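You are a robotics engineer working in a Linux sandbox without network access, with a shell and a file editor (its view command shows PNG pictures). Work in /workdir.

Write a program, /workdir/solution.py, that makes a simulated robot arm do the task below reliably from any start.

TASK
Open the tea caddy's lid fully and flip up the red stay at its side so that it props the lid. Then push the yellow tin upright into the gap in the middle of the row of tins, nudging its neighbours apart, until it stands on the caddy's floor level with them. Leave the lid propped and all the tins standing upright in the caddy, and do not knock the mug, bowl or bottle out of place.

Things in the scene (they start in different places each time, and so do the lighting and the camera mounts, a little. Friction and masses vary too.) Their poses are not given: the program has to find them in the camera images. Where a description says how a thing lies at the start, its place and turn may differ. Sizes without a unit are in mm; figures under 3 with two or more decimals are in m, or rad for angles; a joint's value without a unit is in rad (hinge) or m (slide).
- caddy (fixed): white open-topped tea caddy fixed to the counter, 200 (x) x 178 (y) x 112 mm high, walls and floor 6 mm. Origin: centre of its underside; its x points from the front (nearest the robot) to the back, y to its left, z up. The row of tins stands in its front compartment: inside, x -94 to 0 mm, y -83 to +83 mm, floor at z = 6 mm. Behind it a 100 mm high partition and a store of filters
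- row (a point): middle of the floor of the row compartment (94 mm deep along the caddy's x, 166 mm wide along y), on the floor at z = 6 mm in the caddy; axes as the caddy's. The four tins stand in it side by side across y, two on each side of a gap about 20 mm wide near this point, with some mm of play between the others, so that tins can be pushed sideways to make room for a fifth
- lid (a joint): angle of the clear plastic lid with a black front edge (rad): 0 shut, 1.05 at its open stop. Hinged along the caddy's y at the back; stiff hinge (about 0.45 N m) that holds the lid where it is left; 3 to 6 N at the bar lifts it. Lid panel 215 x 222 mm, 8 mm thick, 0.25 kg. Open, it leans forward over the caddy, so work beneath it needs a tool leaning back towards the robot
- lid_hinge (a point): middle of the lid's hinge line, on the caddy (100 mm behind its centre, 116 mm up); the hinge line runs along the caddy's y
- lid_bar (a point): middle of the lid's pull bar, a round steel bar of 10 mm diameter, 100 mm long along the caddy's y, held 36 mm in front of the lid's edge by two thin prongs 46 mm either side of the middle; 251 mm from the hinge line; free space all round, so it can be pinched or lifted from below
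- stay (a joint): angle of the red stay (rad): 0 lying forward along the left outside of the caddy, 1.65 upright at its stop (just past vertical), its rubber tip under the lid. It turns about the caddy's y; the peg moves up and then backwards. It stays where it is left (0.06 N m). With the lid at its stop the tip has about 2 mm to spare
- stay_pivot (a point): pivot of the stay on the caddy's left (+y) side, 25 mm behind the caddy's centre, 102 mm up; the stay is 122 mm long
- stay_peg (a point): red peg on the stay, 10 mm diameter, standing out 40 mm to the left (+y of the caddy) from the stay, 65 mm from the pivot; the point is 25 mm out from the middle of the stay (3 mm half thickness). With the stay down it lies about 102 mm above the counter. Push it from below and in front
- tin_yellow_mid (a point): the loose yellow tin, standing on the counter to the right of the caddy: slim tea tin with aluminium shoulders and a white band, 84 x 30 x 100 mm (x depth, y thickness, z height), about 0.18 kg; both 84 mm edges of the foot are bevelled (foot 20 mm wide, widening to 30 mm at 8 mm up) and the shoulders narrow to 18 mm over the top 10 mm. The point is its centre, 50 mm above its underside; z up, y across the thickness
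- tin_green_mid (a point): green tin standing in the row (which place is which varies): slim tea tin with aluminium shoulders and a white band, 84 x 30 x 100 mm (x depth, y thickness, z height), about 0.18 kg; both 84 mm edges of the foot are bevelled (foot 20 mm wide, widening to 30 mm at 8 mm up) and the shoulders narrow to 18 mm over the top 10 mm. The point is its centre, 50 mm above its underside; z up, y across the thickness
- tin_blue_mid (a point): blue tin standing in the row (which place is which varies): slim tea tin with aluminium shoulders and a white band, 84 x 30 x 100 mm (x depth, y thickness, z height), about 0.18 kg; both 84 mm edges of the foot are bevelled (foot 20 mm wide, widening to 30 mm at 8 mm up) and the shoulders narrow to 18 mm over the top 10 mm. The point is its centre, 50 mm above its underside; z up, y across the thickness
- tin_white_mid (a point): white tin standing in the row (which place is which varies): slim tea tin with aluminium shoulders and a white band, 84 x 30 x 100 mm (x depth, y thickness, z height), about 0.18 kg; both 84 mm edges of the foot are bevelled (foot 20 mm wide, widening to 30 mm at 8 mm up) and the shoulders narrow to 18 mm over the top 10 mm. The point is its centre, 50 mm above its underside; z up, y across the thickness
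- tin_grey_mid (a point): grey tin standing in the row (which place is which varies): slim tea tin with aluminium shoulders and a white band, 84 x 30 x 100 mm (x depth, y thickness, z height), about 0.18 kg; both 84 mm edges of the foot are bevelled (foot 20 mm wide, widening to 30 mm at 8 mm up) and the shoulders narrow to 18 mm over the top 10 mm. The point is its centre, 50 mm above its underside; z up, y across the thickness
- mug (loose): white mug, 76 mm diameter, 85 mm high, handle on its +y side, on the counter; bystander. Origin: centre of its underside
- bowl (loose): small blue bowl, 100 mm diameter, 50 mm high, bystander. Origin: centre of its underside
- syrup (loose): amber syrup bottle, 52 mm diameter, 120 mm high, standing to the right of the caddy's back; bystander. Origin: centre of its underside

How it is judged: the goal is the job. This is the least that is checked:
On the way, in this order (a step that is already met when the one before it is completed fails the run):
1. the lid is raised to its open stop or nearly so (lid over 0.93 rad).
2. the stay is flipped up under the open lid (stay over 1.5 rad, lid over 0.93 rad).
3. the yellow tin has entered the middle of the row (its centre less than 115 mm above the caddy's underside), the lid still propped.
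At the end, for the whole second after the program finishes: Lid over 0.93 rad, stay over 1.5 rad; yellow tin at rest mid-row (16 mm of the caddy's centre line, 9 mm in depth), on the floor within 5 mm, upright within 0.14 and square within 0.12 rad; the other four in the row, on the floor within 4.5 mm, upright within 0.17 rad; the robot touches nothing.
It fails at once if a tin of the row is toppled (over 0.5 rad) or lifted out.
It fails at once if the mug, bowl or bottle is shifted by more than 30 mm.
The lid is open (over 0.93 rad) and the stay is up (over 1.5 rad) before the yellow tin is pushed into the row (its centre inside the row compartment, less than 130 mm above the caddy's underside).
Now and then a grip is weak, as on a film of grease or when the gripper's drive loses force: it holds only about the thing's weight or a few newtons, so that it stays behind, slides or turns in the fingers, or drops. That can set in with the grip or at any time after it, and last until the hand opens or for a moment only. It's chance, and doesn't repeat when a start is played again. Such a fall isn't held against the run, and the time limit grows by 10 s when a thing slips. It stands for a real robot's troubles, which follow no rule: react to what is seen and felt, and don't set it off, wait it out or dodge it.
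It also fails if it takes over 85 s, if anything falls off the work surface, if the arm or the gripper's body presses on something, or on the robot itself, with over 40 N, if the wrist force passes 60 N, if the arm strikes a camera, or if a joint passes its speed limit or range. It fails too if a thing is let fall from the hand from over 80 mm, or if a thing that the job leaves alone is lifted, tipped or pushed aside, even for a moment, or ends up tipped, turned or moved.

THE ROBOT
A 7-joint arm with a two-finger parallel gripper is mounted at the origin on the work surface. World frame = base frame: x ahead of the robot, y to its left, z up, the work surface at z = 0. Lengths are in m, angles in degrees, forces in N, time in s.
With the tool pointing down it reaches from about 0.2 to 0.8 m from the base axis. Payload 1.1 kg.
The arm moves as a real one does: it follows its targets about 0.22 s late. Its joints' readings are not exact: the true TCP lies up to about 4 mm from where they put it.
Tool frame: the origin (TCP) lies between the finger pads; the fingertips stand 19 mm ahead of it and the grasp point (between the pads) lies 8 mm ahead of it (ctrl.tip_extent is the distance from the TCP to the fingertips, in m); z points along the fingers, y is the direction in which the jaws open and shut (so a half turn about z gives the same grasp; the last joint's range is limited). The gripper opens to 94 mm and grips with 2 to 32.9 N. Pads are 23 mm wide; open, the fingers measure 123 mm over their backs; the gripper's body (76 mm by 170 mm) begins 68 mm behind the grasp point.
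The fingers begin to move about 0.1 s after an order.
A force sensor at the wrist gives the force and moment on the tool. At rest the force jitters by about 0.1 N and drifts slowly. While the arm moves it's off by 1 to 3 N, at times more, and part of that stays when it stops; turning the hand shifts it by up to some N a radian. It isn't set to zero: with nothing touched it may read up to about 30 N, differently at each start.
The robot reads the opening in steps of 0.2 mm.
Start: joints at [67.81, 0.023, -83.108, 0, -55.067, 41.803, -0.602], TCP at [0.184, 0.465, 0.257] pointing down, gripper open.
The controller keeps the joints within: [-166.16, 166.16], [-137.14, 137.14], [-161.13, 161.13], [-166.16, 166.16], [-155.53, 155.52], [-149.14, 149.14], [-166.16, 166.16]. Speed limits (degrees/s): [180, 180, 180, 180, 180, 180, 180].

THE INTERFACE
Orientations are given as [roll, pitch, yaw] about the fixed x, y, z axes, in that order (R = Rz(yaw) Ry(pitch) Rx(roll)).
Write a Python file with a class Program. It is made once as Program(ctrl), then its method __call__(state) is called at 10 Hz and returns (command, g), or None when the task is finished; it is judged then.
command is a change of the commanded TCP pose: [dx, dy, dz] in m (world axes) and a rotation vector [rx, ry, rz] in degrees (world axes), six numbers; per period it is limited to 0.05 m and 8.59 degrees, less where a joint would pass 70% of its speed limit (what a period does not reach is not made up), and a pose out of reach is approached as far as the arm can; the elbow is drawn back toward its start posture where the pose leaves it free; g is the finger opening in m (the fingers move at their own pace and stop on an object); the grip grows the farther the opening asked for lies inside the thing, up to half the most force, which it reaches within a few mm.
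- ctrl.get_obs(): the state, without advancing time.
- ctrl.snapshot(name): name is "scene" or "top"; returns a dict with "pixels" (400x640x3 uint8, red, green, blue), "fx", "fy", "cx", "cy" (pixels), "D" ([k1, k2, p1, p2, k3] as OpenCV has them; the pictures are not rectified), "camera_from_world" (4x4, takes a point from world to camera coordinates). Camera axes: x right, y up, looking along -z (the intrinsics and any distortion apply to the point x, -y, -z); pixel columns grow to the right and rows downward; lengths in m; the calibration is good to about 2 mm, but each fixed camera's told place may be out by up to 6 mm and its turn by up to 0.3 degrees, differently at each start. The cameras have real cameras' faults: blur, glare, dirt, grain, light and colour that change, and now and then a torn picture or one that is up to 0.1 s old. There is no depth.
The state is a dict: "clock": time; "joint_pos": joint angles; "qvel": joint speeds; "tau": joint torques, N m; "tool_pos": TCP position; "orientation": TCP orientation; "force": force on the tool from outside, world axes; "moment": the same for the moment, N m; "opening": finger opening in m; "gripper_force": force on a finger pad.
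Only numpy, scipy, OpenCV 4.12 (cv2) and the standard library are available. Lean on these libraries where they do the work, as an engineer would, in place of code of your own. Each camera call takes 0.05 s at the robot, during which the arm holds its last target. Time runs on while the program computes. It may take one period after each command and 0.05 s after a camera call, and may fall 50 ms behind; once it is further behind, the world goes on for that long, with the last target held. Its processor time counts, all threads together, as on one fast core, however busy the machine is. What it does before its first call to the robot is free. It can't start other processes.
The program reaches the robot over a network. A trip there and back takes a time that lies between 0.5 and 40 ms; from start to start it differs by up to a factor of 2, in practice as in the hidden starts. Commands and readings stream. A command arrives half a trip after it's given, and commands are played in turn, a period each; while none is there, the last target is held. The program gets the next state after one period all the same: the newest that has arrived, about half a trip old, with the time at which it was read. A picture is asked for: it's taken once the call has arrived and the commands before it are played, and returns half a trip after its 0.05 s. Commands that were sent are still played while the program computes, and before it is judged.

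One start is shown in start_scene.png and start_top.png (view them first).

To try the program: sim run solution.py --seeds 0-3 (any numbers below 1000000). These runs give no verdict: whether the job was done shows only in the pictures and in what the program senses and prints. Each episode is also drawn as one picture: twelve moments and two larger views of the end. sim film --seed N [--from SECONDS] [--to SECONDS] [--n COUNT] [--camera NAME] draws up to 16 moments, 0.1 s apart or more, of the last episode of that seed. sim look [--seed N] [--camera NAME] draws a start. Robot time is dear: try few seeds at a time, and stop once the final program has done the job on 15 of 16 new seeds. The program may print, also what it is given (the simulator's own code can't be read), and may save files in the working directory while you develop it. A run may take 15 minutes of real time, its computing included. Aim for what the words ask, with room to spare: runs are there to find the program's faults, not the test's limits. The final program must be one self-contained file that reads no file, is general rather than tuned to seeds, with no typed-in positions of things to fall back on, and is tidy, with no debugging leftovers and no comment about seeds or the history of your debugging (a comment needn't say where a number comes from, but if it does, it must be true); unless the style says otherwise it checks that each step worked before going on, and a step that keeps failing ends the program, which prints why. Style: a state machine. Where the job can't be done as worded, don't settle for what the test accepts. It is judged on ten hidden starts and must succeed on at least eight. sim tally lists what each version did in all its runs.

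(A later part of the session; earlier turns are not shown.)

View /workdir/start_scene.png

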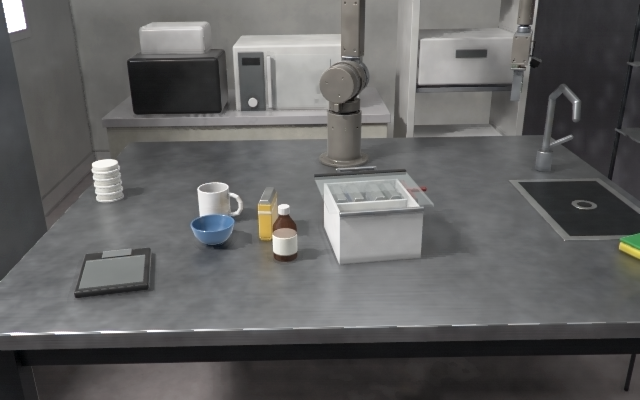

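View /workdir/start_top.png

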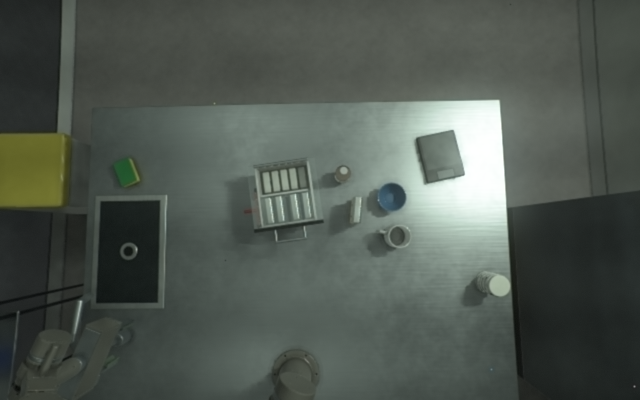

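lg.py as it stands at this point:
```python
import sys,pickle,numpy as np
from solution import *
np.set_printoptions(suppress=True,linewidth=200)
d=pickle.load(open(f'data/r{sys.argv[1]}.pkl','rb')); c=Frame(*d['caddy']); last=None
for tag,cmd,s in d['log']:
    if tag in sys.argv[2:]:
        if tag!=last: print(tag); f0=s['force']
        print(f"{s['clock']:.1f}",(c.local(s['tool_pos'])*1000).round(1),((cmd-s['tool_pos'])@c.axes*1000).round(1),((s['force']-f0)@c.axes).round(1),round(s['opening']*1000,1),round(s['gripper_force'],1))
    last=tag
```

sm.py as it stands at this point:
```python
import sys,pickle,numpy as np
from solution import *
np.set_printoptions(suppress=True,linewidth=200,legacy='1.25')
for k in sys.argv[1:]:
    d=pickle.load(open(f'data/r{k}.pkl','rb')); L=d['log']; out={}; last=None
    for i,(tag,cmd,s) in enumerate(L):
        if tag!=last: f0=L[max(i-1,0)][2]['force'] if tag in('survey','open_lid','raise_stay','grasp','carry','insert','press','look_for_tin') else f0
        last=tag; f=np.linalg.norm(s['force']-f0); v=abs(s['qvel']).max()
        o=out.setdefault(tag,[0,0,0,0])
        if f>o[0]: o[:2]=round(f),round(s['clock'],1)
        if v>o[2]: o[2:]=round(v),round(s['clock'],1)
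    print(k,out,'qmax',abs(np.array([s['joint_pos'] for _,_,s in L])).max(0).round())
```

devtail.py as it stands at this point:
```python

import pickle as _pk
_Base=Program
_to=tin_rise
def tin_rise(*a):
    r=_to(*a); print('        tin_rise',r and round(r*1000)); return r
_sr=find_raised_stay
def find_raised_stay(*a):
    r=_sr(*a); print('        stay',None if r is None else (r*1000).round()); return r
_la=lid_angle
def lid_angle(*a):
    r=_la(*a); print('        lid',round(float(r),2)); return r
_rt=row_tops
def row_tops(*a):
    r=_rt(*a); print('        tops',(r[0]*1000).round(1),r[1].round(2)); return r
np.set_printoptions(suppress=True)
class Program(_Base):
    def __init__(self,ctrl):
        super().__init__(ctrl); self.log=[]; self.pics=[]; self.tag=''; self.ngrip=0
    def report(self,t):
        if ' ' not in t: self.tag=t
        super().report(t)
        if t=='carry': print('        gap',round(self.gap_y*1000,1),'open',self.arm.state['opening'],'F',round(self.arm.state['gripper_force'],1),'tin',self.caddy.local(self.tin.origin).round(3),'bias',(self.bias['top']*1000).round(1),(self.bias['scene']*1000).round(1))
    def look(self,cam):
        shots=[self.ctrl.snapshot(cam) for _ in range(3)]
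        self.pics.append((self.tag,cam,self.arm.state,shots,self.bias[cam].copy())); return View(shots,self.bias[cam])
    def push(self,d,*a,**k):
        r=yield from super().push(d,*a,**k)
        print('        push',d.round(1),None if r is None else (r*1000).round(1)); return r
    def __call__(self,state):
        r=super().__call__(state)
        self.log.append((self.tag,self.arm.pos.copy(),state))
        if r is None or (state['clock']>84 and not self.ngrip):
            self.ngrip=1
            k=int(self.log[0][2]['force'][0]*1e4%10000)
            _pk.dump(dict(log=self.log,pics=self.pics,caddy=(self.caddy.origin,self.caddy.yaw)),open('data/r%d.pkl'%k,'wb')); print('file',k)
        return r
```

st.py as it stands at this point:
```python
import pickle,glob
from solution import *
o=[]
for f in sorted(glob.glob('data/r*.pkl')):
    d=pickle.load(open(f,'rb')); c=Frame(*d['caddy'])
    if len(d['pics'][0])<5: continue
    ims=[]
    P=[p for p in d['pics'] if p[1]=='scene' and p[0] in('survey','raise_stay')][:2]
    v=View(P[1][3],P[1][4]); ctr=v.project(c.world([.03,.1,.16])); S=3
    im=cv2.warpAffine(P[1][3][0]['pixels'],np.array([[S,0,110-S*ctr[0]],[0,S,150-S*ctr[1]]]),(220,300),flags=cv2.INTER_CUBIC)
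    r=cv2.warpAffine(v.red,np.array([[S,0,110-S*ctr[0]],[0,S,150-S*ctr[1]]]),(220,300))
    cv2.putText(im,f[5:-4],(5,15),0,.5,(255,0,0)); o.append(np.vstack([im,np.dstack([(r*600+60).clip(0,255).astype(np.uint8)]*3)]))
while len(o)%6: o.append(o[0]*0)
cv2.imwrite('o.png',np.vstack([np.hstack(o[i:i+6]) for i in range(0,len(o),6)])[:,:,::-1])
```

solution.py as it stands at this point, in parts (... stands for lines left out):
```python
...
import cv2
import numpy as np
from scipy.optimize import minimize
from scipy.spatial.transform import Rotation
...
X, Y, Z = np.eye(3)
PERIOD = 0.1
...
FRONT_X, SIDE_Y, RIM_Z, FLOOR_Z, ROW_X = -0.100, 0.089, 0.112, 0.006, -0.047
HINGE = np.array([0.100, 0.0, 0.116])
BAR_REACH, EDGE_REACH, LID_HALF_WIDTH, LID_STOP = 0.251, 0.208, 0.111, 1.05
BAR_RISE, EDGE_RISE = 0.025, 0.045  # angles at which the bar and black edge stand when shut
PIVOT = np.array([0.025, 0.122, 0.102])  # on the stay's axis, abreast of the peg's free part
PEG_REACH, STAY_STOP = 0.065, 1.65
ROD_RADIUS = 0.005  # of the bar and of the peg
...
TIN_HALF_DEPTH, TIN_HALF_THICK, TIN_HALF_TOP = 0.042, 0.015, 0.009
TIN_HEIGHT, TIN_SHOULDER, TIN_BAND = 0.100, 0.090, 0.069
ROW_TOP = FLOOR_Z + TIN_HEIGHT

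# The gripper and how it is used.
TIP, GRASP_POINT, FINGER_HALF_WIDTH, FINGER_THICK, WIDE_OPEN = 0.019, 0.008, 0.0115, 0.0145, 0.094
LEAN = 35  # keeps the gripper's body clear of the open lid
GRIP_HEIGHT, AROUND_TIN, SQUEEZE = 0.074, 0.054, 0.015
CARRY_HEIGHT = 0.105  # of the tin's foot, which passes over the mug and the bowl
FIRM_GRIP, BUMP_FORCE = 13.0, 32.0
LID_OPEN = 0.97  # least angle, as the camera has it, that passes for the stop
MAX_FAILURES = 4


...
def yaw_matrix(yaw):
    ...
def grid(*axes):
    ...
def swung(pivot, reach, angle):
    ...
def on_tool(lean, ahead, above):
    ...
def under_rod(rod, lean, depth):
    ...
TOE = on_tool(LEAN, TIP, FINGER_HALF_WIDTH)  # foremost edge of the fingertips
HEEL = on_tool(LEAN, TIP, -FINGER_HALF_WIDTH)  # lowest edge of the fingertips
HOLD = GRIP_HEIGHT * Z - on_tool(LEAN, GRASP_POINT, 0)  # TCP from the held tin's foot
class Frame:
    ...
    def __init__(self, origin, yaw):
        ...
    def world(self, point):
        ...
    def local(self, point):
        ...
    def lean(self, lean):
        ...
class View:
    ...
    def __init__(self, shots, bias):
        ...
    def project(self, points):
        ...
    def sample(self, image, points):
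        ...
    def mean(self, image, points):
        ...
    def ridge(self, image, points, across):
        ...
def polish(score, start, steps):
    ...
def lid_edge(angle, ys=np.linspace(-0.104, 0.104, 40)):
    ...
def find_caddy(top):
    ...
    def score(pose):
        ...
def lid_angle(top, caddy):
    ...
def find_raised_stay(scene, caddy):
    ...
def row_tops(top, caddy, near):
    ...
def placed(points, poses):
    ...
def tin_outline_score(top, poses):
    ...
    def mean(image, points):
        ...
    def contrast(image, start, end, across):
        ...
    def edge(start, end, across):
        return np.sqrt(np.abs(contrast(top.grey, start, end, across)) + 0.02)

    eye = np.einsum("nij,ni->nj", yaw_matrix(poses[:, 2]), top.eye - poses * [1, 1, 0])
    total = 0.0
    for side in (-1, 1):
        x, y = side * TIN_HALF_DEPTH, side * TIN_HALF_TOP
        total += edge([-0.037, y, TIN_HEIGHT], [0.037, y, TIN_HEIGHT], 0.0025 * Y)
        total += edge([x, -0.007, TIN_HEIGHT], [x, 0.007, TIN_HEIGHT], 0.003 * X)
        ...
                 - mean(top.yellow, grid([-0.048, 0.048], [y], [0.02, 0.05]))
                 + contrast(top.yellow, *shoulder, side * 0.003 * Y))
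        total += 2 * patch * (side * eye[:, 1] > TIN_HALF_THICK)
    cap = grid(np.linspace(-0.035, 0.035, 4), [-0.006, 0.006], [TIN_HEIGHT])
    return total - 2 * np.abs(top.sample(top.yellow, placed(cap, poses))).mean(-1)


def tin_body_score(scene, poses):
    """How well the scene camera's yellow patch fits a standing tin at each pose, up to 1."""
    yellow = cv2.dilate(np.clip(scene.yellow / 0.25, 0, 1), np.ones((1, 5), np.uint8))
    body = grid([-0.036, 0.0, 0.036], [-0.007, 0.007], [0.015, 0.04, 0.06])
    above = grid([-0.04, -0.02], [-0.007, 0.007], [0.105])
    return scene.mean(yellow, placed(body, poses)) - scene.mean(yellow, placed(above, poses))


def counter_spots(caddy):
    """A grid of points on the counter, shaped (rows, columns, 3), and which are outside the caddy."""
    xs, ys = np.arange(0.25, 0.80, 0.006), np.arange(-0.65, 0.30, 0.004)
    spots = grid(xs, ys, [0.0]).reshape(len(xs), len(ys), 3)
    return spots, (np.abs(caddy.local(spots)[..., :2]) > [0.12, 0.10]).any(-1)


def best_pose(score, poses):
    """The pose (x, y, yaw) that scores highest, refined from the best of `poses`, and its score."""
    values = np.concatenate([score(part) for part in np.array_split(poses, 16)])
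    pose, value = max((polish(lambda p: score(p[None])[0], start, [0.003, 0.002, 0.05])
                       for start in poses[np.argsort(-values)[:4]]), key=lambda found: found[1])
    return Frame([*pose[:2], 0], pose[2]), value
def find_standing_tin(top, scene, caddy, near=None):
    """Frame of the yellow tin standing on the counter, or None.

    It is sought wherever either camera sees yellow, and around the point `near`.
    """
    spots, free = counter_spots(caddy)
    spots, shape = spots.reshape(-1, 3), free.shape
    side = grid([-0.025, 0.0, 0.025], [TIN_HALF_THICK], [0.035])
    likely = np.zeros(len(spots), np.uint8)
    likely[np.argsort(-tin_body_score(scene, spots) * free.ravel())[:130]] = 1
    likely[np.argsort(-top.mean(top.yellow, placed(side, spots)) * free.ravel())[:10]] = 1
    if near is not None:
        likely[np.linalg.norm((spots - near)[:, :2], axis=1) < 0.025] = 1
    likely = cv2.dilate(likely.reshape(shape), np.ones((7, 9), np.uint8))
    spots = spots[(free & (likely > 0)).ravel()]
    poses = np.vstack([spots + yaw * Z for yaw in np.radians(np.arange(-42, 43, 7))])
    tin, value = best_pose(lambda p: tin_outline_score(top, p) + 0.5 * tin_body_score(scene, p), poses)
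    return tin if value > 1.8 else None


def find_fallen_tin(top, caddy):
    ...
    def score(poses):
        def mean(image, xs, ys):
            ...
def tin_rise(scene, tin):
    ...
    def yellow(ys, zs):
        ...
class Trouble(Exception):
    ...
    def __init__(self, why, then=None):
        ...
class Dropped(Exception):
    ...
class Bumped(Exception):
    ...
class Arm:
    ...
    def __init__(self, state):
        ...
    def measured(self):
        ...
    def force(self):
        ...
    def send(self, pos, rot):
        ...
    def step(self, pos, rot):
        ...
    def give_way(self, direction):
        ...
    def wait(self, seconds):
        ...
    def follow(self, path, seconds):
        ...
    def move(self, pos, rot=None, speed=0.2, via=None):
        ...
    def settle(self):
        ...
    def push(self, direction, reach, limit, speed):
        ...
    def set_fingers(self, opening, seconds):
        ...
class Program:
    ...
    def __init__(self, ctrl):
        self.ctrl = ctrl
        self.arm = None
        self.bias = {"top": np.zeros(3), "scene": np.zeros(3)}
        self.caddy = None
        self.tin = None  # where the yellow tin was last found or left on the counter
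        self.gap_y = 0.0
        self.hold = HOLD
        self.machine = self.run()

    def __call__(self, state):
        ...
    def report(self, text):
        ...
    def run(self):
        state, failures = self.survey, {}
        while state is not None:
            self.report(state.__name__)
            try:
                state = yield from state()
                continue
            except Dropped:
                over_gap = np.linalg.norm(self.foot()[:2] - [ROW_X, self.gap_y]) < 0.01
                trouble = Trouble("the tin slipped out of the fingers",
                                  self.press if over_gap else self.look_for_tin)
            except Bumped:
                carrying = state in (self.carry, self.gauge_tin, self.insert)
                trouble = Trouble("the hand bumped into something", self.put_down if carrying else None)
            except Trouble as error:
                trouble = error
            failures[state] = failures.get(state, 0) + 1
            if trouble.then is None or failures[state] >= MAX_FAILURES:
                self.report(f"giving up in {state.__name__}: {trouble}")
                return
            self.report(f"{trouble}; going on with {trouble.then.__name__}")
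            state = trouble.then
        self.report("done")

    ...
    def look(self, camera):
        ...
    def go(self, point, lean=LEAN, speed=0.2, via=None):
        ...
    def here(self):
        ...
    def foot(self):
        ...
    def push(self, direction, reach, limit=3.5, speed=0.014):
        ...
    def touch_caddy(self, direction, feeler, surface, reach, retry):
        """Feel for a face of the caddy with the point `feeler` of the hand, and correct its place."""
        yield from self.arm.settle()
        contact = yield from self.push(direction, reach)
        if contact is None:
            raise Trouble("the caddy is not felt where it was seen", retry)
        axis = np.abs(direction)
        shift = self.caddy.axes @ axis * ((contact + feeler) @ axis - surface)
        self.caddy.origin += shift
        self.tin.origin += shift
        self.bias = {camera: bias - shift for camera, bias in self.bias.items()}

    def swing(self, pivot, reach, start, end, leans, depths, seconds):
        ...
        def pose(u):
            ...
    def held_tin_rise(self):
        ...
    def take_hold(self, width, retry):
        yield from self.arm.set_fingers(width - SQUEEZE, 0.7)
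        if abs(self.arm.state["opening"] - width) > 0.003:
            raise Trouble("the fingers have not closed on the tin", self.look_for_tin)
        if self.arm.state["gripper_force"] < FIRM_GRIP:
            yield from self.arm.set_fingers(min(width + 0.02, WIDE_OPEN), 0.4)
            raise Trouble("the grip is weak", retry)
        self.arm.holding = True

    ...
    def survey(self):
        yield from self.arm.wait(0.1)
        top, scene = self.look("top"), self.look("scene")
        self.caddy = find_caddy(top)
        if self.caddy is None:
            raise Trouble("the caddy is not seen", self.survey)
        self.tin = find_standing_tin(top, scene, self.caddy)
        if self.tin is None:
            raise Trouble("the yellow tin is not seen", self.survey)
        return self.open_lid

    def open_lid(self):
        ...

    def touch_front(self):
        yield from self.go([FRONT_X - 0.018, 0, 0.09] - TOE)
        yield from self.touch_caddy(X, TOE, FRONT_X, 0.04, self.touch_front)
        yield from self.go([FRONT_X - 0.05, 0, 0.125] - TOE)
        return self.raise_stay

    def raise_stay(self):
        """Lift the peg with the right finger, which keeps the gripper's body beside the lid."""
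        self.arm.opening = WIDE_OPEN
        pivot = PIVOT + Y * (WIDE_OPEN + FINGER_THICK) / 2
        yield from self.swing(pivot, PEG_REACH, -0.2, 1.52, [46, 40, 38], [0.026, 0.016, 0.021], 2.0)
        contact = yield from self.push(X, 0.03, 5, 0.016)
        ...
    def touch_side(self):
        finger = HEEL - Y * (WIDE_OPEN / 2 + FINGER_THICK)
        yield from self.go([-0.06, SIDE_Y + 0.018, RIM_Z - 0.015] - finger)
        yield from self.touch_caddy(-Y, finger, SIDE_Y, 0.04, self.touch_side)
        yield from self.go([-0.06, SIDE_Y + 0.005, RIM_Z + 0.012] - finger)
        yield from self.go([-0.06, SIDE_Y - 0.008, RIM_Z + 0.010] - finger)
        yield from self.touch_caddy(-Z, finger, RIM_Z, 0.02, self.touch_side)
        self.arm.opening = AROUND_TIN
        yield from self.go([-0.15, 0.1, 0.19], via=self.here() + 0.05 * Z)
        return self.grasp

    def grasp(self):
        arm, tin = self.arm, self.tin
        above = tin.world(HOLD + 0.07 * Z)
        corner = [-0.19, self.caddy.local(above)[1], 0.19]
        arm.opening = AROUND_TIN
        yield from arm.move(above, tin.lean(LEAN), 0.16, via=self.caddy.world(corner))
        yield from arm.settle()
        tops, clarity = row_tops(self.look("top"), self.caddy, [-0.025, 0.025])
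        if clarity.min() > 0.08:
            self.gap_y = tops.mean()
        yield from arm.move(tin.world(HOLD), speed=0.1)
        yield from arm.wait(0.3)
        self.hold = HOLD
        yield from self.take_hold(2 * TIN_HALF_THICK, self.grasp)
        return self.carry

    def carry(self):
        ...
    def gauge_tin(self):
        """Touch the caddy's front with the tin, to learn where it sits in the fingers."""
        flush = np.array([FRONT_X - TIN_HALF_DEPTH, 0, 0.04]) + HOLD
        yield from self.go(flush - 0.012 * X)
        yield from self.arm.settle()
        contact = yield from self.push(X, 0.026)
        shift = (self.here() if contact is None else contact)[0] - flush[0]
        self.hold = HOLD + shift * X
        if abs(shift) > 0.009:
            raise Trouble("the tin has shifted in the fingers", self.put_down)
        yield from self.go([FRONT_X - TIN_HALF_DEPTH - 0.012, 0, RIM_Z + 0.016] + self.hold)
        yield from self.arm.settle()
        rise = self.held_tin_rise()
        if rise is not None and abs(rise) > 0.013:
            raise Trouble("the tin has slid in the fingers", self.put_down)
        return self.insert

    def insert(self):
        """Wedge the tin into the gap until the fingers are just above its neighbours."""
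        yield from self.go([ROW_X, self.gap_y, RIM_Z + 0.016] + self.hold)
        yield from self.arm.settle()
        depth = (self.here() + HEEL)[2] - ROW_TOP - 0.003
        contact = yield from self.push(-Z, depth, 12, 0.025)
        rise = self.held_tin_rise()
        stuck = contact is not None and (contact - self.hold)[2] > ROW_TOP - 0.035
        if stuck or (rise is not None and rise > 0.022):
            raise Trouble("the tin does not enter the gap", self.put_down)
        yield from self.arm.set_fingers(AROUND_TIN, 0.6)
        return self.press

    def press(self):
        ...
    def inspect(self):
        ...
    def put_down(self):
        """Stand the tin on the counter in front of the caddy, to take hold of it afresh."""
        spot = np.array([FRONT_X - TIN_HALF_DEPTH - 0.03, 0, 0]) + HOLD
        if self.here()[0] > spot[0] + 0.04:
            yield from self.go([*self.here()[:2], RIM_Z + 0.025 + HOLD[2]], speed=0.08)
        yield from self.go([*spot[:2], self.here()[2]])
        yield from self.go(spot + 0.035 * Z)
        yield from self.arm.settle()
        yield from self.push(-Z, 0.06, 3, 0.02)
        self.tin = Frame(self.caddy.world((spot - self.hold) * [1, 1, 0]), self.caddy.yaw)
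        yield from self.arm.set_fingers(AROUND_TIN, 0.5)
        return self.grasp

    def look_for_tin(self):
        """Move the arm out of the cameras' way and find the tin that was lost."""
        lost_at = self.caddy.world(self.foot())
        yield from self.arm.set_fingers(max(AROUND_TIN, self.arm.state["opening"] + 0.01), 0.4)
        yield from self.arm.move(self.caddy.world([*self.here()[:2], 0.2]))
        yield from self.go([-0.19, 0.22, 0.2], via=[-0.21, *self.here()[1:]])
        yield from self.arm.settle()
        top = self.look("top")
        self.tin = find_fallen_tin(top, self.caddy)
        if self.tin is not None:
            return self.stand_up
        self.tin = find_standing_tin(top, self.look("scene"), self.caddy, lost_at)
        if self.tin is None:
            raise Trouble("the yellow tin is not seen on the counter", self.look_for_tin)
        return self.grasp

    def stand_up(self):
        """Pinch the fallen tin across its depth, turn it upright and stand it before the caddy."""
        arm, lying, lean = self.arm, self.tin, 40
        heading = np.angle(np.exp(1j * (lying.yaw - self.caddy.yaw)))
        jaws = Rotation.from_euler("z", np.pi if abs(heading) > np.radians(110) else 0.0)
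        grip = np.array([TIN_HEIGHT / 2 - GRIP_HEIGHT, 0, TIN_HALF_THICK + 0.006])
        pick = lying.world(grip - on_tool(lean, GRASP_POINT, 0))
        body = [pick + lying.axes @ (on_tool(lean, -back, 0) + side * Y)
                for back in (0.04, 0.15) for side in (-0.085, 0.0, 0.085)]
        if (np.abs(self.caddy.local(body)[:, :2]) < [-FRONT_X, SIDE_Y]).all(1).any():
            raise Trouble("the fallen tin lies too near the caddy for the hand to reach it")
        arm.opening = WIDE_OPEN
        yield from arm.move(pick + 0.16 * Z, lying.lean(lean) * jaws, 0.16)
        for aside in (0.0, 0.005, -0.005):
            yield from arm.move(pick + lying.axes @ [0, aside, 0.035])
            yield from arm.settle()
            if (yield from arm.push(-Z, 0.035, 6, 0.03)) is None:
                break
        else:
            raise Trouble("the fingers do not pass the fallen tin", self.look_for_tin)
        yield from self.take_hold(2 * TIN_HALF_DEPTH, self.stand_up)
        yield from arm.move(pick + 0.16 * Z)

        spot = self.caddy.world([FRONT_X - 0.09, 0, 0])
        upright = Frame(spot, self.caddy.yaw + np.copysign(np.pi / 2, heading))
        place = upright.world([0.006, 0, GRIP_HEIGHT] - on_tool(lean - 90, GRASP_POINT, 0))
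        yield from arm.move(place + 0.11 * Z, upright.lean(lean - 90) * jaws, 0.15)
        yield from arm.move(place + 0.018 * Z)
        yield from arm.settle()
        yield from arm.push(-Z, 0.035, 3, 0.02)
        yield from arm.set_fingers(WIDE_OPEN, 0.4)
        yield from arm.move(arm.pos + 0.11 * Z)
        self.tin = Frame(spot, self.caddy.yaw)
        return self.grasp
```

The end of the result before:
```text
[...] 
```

```bash
cd /workdir; cat > tv5.py <<'E'
import sys,pickle
import solution as S
from solution import *
np.set_printoptions(suppress=True,precision=3,legacy='1.25')
rows=[]
_b=S.best_pose; got=[]
def bp(*a): r=_b(*a); got.append(r); return r
S.best_pose=bp
for k in sys.argv[1:]:
    P=pickle.load(open(f'data/r{k}.pkl','rb'))['pics']
    top,sc=View(P[0][3],0),View(P[1][3],0); c=find_caddy(top); find_standing_tin(top,sc,c); t,v=got[-1]; print(k,c.origin,t.origin,np.degrees(t.yaw),v)
    o=[]
    for vw,s,Z_ in((top,P[0][3][0],4),(sc,P[1][3][0],2.6)):
        ctr=vw.project(np.array([.55,-.25,.06]))
        M=np.array([[Z_,0,300-Z_*ctr[0]],[0,Z_,230-Z_*ctr[1]]])
        im=cv2.warpAffine(s['pixels'],M,(600,460),flags=cv2.INTER_CUBIC)
        Q=t.world([[-.042,-.009,.1],[.042,-.009,.1],[.042,.009,.1],[-.042,.009,.1]])
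        cv2.polylines(im,[((vw.project(Q)-ctr)*Z_+[300,230]).round().astype(int)],True,(255,0,0)); o.append(im)
    o.append(np.dstack([(cv2.warpAffine(sc.yellow,M,(600,460))*600+60).clip(0,255).astype(np.uint8)]*3))
    rows.append(np.hstack(o))
cv2.imwrite('o.png',np.vstack(rows)[:,:,::-1])
E
python3 tv5.py 3643 8975; python3 lg.py 8975 grasp | tail -22; sim film --seed 12 --from 33 --to 45 --n 12; python3 lg.py 34 insert put_down| sed -n '20,90p' | awk 'NR%2'
```

View /workdir/o.png

```text
3643 [0.563 0.015 0.   ] [ 0.523 -0.378  0.   ] 10.892681598963144 1.634838342666626
8975 [0.621 0.129 0.   ] [ 0.579 -0.247  0.   ] 18.75405064634943 2.461050510406494
32.5 [   1.5 -379.5  152.2] [ 4.9 -0.6 -1.7] [-1.   0.3 -0.4] 54.1 0.0
32.6 [   4.  -379.5  151.8] [ 2.3 -0.6 -1.2] [-1.2  0.5  0.4] 54.1 0.0
32.7 [   5.4 -379.5  151.6] [ 0.9 -0.5 -1. ] [-1.4  0.4  0.2] 54.1 0.0
32.8 [   6.1 -379.6  151.5] [ 0.3 -0.5 -1. ] [-1.2  0.1  0.3] 54.1 0.0
32.9 [   6.4 -379.7  151.6] [ 0.  -0.4 -1. ] [-1.2  0.2  0.4] 54.1 0.0
33.0 [   6.5 -379.8  151.6] [-0.2 -0.3 -4.9] [-1.2  0.3  0.4] 54.1 0.0
33.4 [   7.  -380.2  151.6] [ -0.6   0.1 -15. ] [-1.2  0.3  0.3] 54.1 0.0
33.5 [   7.  -380.3  151.2] [ -0.7   0.2 -28.2] [-1.2  0.4  0.2] 54.1 0.0
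33.6 [   8.  -380.4  149.9] [ -1.6   0.3 -41.8] [-1.3  0.3 -0.2] 54.1 0.0
33.7 [   9.  -380.2  144.9] [ -2.6   0.1 -50.5] [-1.   0.8  0.9] 54.1 0.0
33.8 [   8.6 -379.9  132.6] [ -2.2  -0.1 -48.2] [-0.4 -0.6  1.1] 54.1 0.0
33.9 [   8.8 -380.1  118.9] [ -2.4   0.  -38.3] [-0.2 -3.5  5.7] 54.1 0.8
34.0 [   7.5 -378.9  104.4] [ -1.2  -1.1 -23.8] [-0.9  0.1 -0.1] 54.1 0.2
34.1 [   6.3 -378.1   91.9] [  0.   -1.9 -11.3] [-0.4  1.  -0.3] 54.1 0.0
34.2 [   6.3 -378.    85.3] [ 0.1 -2.  -4.8] [-0.5  0.2  0.5] 54.1 0.0
34.3 [   6.6 -378.3   83. ] [-0.3 -1.8 -2.5] [-1.   0.2  0.7] 54.1 0.1
34.4 [   7.  -378.5   82.5] [-0.6 -1.5 -1.9] [-1.   0.1  0.5] 54.1 0.1
34.5 [   7.2 -378.7   82.3] [-0.8 -1.4 -1.7] [-0.9 -0.   0.6] 48.4 0.1
34.6 [   7.8 -379.2   82.6] [-1.5 -0.9 -2. ] [-1.2 -2.3  6.1] 35.6 15.6
34.7 [   8.1 -379.4   82.6] [-1.8 -0.7 -2.1] [-1.5 -1.2  5.2] 35.4 15.6
34.8 [   8.1 -379.4   82.6] [-1.8 -0.7 -2.1] [-1.6 -1.2  5.2] 35.4 15.6
34.9 [   8.1 -379.4   82.6] [-1.8 -0.7 -2.1] [-1.6 -1.   5.3] 35.4 15.6
picture: /workdir/pics/part_2_12.png
45.8 [-57.3   0.  207.7] [ -2.6   0.5 -14.1] [0.4 0.4 1.2] 29.9 16.4
46.0 [-59.2   0.1 199.2] [ -0.7   0.4 -10.7] [-0.2 -0.   0.6] 29.9 16.4
46.2 [-59.5   0.2 193.4] [-0.4  0.3 -9.8] [-0.2 -0.   2.3] 29.9 16.4
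46.4 [-56.9   0.1 191.7] [ -3.    0.4 -13.1] [ 1.4 -1.   6.4] 29.9 16.5
46.6 [-54.6   0.  189.5] [ -5.3   0.5 -16. ] [ 3.8 -0.4  9.6] 29.9 16.5
46.8 [-52.8  -0.1 186.8] [ -7.    0.6 -18.2] [ 5.4 -0.2 11. ] 29.9 16.5
47.0 [-51.6  -0.2 183.2] [ -8.2   0.7 -19.6] [ 6.5  0.2 11.4] 29.9 16.5
47.2 [-50.4  -0.3 179.7] [-0.6  0.   5.7] [ 7.8  0.6 12.8] 29.9 16.4
put_down
47.8 [-52.3   0.8 182.9] [ 1.3 -1.1 13.8] [-3.   0.7 -4.4] 29.9 16.4
48.0 [-51.8   0.5 186.5] [ 0.8 -0.8 27.7] [-2.4  1.  -4.2] 29.9 16.4
48.2 [-51.3   0.3 199.4] [-4.1 -0.5 18.2] [-2.4  1.6 -4.4] 29.9 16.4
48.4 [-51.1   0.2 214.7] [-32.5  -0.4   2.8] [-1.6  1.1 -4.2] 29.9 16.4
48.6 [-61.9   2.6 223.1] [-62.4  -2.7  -5.6] [-0.8  1.2 -3.2] 29.9 16.4
48.8 [-94.3   2.9 222.8] [-66.4  -3.   -5.2] [-1.7  1.5 -3.7] 29.9 16.4
49.0 [-132.7    2.6  223.6] [-43.9  -2.6  -6. ] [-2.5  0.  -3.4] 29.9 16.4
49.2 [-162.3    2.3  223.7] [-14.3  -2.3 -22.1] [-2.4  1.6 -4.3] 29.9 16.4
49.4 [-172.6    1.6  217.3] [ -4.   -1.6 -50.7] [-2.2  0.7 -3.4] 29.9 16.4
49.6 [-176.4    1.1  192.9] [ -0.2  -1.1 -61.4] [-2.1  1.  -4.6] 29.9 16.4
49.8 [-176.     0.5  158.4] [ -0.5  -0.5 -42.8] [-1.9  1.4 -4.3] 29.9 16.4
50.0 [-176.8    0.6  128.2] [  0.2  -0.6 -12.7] [-2.5  1.3 -4.3] 29.9 16.4
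50.2 [-176.5    0.3  118.4] [-0.1 -0.3 -2.9] [-2.6  1.3 -4.3] 29.9 16.4
50.4 [-176.1    0.2  117.3] [-0.5 -0.2 -3.7] [-2.3  1.1 -4. ] 29.9 16.4
50.6 [-176.1    0.3  116.5] [-0.5 -0.3 -6.9] [-2.5  1.4 -3.9] 29.9 16.4
50.8 [-176.3    0.3  113.2] [-0.3 -0.3 -7.6] [-2.5  1.3 -3.8] 29.9 16.4
51.0 [-176.4    0.3  109.2] [-0.2 -0.3 -7.7] [-2.4  1.6 -4.2] 29.9 16.4
51.2 [-176.4    0.3  105.3] [-0.2 -0.3 -7.7] [-2.4  1.4 -3.9] 29.9 16.4
51.4 [-176.3    0.3  101.3] [-0.2 -0.3 -7.7] [-2.4  1.3 -4.3] 29.9 16.4
51.6 [-176.3    0.3   97.3] [-0.2 -0.3 -7.7] [-2.6  1.1 -4.3] 29.9 16.4
51.8 [-176.3    0.3   93.3] [-0.2 -0.3 -7.7] [-2.8  1.3 -4.1] 29.9 16.4
52.0 [-176.3    0.3   89.3] [-0.2 -0.3 -7.7] [-2.5  1.4 -4.3] 29.9 16.4
52.2 [-176.3    0.3   85.3] [-0.3 -0.3 -7.8] [-2.7  1.3 -3.8] 29.9 16.4
52.4 [-174.    -0.3   84.1] [-1.4  0.4  4.2] [-5.1  2.   5. ] 29.9 16.4
52.6 [-173.7   -0.4   84. ] [-1.7  0.5  4.3] [-4.   0.2  4.8] 29.9 16.4
52.8 [-177.8    1.    81.8] [ 2.4 -1.   6.5] [-3.5  1.5 -3.4] 36.8 0.0
53.0 [-176.4   -0.1   86.1] [1.  0.1 2.2] [-2.3  1.2 -2.3] 53.7 0.0
```

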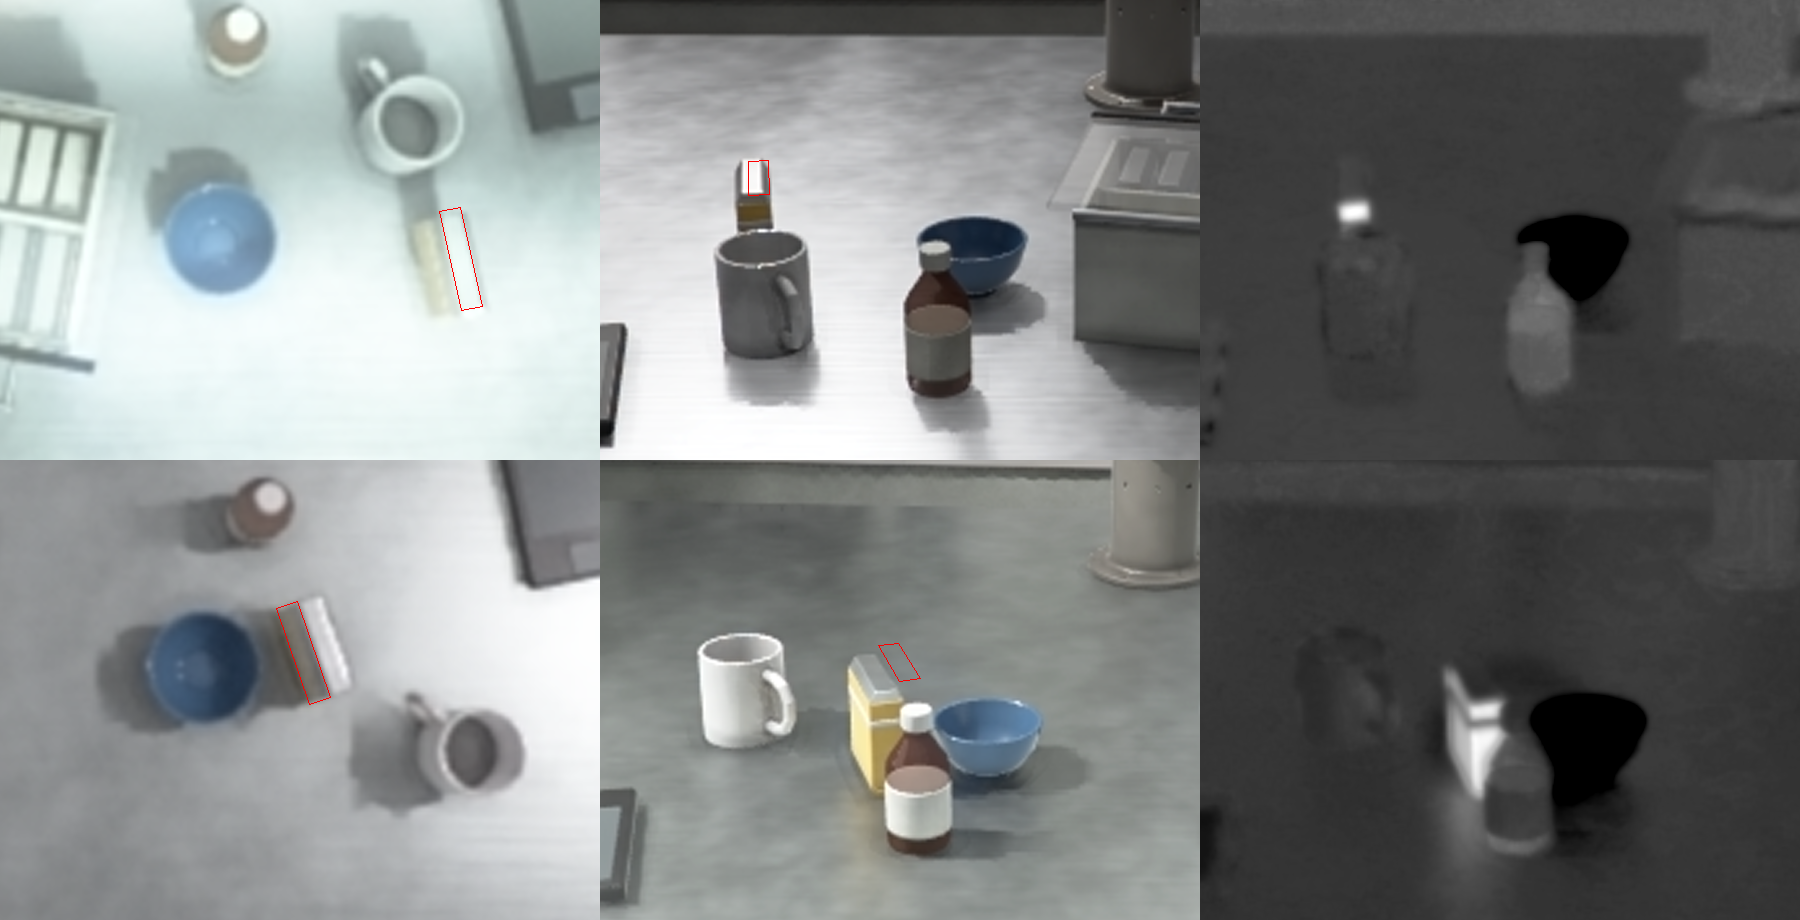

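```bash
cd /workdir; python3 - <<'E'
s=open('solution.py').read()
def rep(a,b):
    global s
    assert a in s,a
    s=s.replace(a,b)
def cut(a,b,new=''):
    global s
    i=s.index(a); j=s.index(b,i) if b else len(s); s=s[:i]+new+s[j:]
cut("def tin_body_score","def counter_spots",'''def tin_body_score(scene, poses):
    """How well the scene camera's yellow patch fits a standing tin at each pose, up to 1.

    The upper part counts most, as other things often hide the rest.
    """
    def yellow(xs, ys, zs):
        seen = scene.sample(scene.yellow, placed(grid(xs, ys, zs), poses))
        return np.clip((seen - 0.05) / 0.2, 0, 1)

    inside = yellow([TIN_HALF_DEPTH], [-0.01, 0.0, 0.01], [0.03, 0.057, 0.077, 0.083]).mean(-1)
    above = yellow([TIN_HALF_DEPTH, 0.0], [-0.003, 0.003], [0.103]).mean(-1)
    beside = sum(yellow([-TIN_HALF_DEPTH, TIN_HALF_DEPTH], [y], [0.08]).min(-1) for y in (-0.022, 0.022))
    return inside - above - beside / 2


''')
rep('''        total += edge([-0.037, y, TIN_HEIGHT], [0.037, y, TIN_HEIGHT], 0.0025 * Y)
''','''        rim = [-0.037, y, TIN_HEIGHT], [0.037, y, TIN_HEIGHT]
        total += edge(*rim, 0.0025 * Y)
        total += np.minimum(contrast(top.grey, *rim, -side * 0.0025 * Y), 0.0)  # the top is the brighter
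''')
rep("+ 0.5 * tin_body_score(scene, p), poses)","+ tin_body_score(scene, p), poses)")
rep("value > 1.8 else","value > 1.7 else")
rep('''        top, scene = self.look("top"), self.look("scene")
        self.caddy = find_caddy(top)
''','''        self.caddy = find_caddy(self.look("top"))
''')
rep('''        self.tin = find_standing_tin(top, scene, self.caddy)
        if self.tin is None:
            raise Trouble("the yellow tin is not seen", self.survey)
''','')
rep("        self.tin.origin += shift\n","")
rep('''        self.arm.opening = AROUND_TIN
        yield from self.go([-0.15, 0.1, 0.19], via=self.here() + 0.05 * Z)
        return self.grasp
''','''        yield from self.go([-0.13, 0.16, 0.19], via=self.here() + 0.05 * Z)
        return self.find_tin

    def find_tin(self):
        top = self.look("top")
        tops, clarity = row_tops(top, self.caddy, [-0.025, 0.025])
        if clarity.min() > 0.08:
            self.gap_y = tops.mean()
        self.tin = find_fallen_tin(top, self.caddy)
        if self.tin is not None:
            return self.stand_up
        self.tin = find_standing_tin(top, self.look("scene"), self.caddy, self.left_at)
        if self.tin is None:
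            raise Trouble("the yellow tin is not seen on the counter", self.find_tin)
        return self.grasp
''')
rep('''        tops, clarity = row_tops(self.look("top"), self.caddy, [-0.025, 0.025])
        if clarity.min() > 0.08:
            self.gap_y = tops.mean()
''','')
cut("    def look_for_tin","    def stand_up",'''    def stand_back(self):
        """Let go of the tin and move the arm out of the cameras' way."""
        self.left_at = self.caddy.world(self.foot())
        yield from self.arm.set_fingers(max(AROUND_TIN, self.arm.state["opening"] + 0.01), 0.4)
        yield from self.arm.move(self.caddy.world([*self.here()[:2], 0.19]))
        yield from self.go([-0.19, 0.22, 0.2], via=[-0.21, *self.here()[1:]])
        yield from self.arm.settle()
        return self.find_tin

''')
s=s.replace("self.look_for_tin","self.stand_back")
rep('''        self.tin = Frame(self.caddy.world((spot - self.hold) * [1, 1, 0]), self.caddy.yaw)
        yield from self.arm.set_fingers(AROUND_TIN, 0.5)
        return self.grasp
''','''        return self.stand_back
''')
rep("self.tin = None  # where the yellow tin was last found or left on the counter","self.tin = None  # frame of the yellow tin on the counter\n        self.left_at = None  # where the hand was when it last parted with the tin")
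rep("0.074, 0.054, 0.015","0.074, 0.060, 0.015")
rep("flush - 0.012 * X","flush - 0.016 * X")
rep("self.push(X, 0.026)","self.push(X, 0.034)")
rep("abs(shift) > 0.009","abs(shift) > 0.014")
rep("self.push(-Z, depth, 12, 0.025)","self.push(-Z, depth, 9, 0.025)")
rep("finger = HEEL - Y * (WIDE_OPEN / 2 + FINGER_THICK)","finger = HEEL - Y * (WIDE_OPEN / 2 + FINGERTIP_THICK)")
rep("LEAN = 35 ","FINGERTIP_THICK = 0.0115  # effective, when the finger's back is pressed on a wall\nLEAN = 35 ")
rep("SIDE_Y + 0.018, RIM_Z","SIDE_Y + 0.019, RIM_Z")
open('solution.py','w').write(s)
t=open('devtail.py').read()
t=t.replace("def tin_rise(*a):\n","def tin_rise(*a):\n    print('        y',_ty(*a))\n")
t=t.replace("_to=tin_rise","""_to=tin_rise
def _ty(sc,tin):
    dy=np.arange(-.012,.0121,.0005); f=lambda ys:sc.mean(sc.yellow,tin.world(grid([TIN_HALF_DEPTH],ys,[.045,.055,.078,.082])+dy[:,None,None]*Y))
    return round(1000*dy[(f([-.012,.012])-f([-.018,.018])).argmax()],1)
_bp=best_pose
def best_pose(*a):
    r=_bp(*a); print('        fit',round(float(r[1]),2)); return r""")
open('devtail.py','w').write(t)
E
cat > tv6.py <<'E'
import sys,pickle,glob
import solution as S
from solution import *
np.set_printoptions(suppress=True,precision=3,legacy='1.25')
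_b=S.best_pose; got=[]
def bp(sc,poses):
    r=_b(sc,poses); v=np.concatenate([sc(p) for p in np.array_split(poses,16)]); far=np.abs(r[0].local(poses*[1,1,0])[:,:2])>[.015,.01]
    got.append((*r,v[far.any(1)].max(),v.max())); return r
S.best_pose=bp
outs=[]
for f in sorted(glob.glob('data/r*.pkl')) if len(sys.argv)<2 else [f'data/r{k}.pkl' for k in sys.argv[1:]]:
    d=pickle.load(open(f,'rb')); P=d['pics']; c=Frame(*d['caddy'])
    if len(P[0])<5: continue
    ft=[p for p in P if p[0]=='find_tin']
    if ft: a,b=ft[:2]; tb,sb=a[4],b[4]
    else:
        a,b=P[:2]; tb=find_caddy(View(a[3],0)).origin-c.origin; sb=tb
        r=[p for p in P if p[:2]==('raise_stay','scene')]
        if r: sb=tb+find_raised_stay(View(r[0][3],tb),c)
    top,sc=View(a[3],tb),View(b[3],sb); fall=find_fallen_tin(top,c); find_standing_tin(top,sc,c); t,v,v2,v1=got[-1]
    p=np.array([[*t.origin[:2],t.yaw]])
    print(f,fall,t.origin,round(np.degrees(t.yaw)),np.array([v,tin_outline_score(top,p)[0],tin_body_score(sc,p)[0]]),'margin',round(v1-v2,2))
    for vw,s in((top,a[3][0]),(sc,b[3][0])):
        ctr=vw.project(t.world([0,0,.06])); w=25 if vw is top else 40; Z_=100/w
        im=cv2.warpAffine(s['pixels'],np.array([[Z_,0,85-Z_*ctr[0]],[0,Z_,100-Z_*ctr[1]]]),(170,200),flags=cv2.INTER_CUBIC)
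        Q=t.world([[-.042,-.009,.1],[.042,-.009,.1],[.042,.009,.1],[-.042,.009,.1]])
        cv2.polylines(im,[((vw.project(Q)-ctr)*Z_+[85,100]).round().astype(int)],True,(255,0,0))
        cv2.putText(im,f[5:-4],(5,15),0,.5,(255,0,0)); outs.append(im)
while len(outs)%10: outs.append(outs[0]*0)
cv2.imwrite('o.png',np.vstack([np.hstack(outs[i:i+10]) for i in range(0,len(outs),10)])[:,:,::-1])
E
python3 tv6.py
```

View /workdir/o.png

View /workdir/pics/part_2_12.png

```text
data/r1958.pkl None [ 0.456 -0.379  0.   ] -5 [3.523 2.526 0.996] margin 0.59
data/r3010.pkl None [ 0.578 -0.339  0.   ] -6 [3.621 2.639 0.982] margin 0.72
data/r34.pkl None [ 0.608 -0.368  0.   ] -18 [3.088 2.088 1.   ] margin 0.23
data/r3643.pkl None [ 0.522 -0.378  0.   ] 8 [1.865 1.475 0.39 ] margin 0.2
data/r5351.pkl None [ 0.452 -0.34   0.   ] -9 [3.264 2.44  0.825] margin 0.62
data/r5599.pkl None [ 0.488 -0.234  0.   ] -7 [3.492 2.734 0.759] margin 1.06
data/r5655.pkl None [ 0.455 -0.434  0.   ] 0 [3.383 2.401 0.982] margin 0.88
data/r5765.pkl None [ 0.596 -0.357  0.   ] 18 [3.449 2.449 1.   ] margin 0.74
data/r693.pkl <solution.Frame object at 0x7f6c34808470> [ 0.615 -0.277  0.   ] 16 [3.467 2.592 0.875] margin 0.38
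data/r6959.pkl None [ 0.593 -0.292  0.   ] 2 [3.817 2.822 0.995] margin 0.73
data/r8193.pkl None [ 0.491 -0.182  0.   ] 17 [3.374 2.378 0.996] margin 0.64
data/r8353.pkl None [ 0.512 -0.336  0.   ] 25 [3.305 2.312 0.993] margin 0.53
data/r8975.pkl None [ 0.581 -0.273  0.   ] 18 [2.709 1.878 0.831] margin 0.0
data/r9063.pkl None [ 0.51  -0.227  0.   ] -14 [2.799 1.883 0.917] margin 0.26
```

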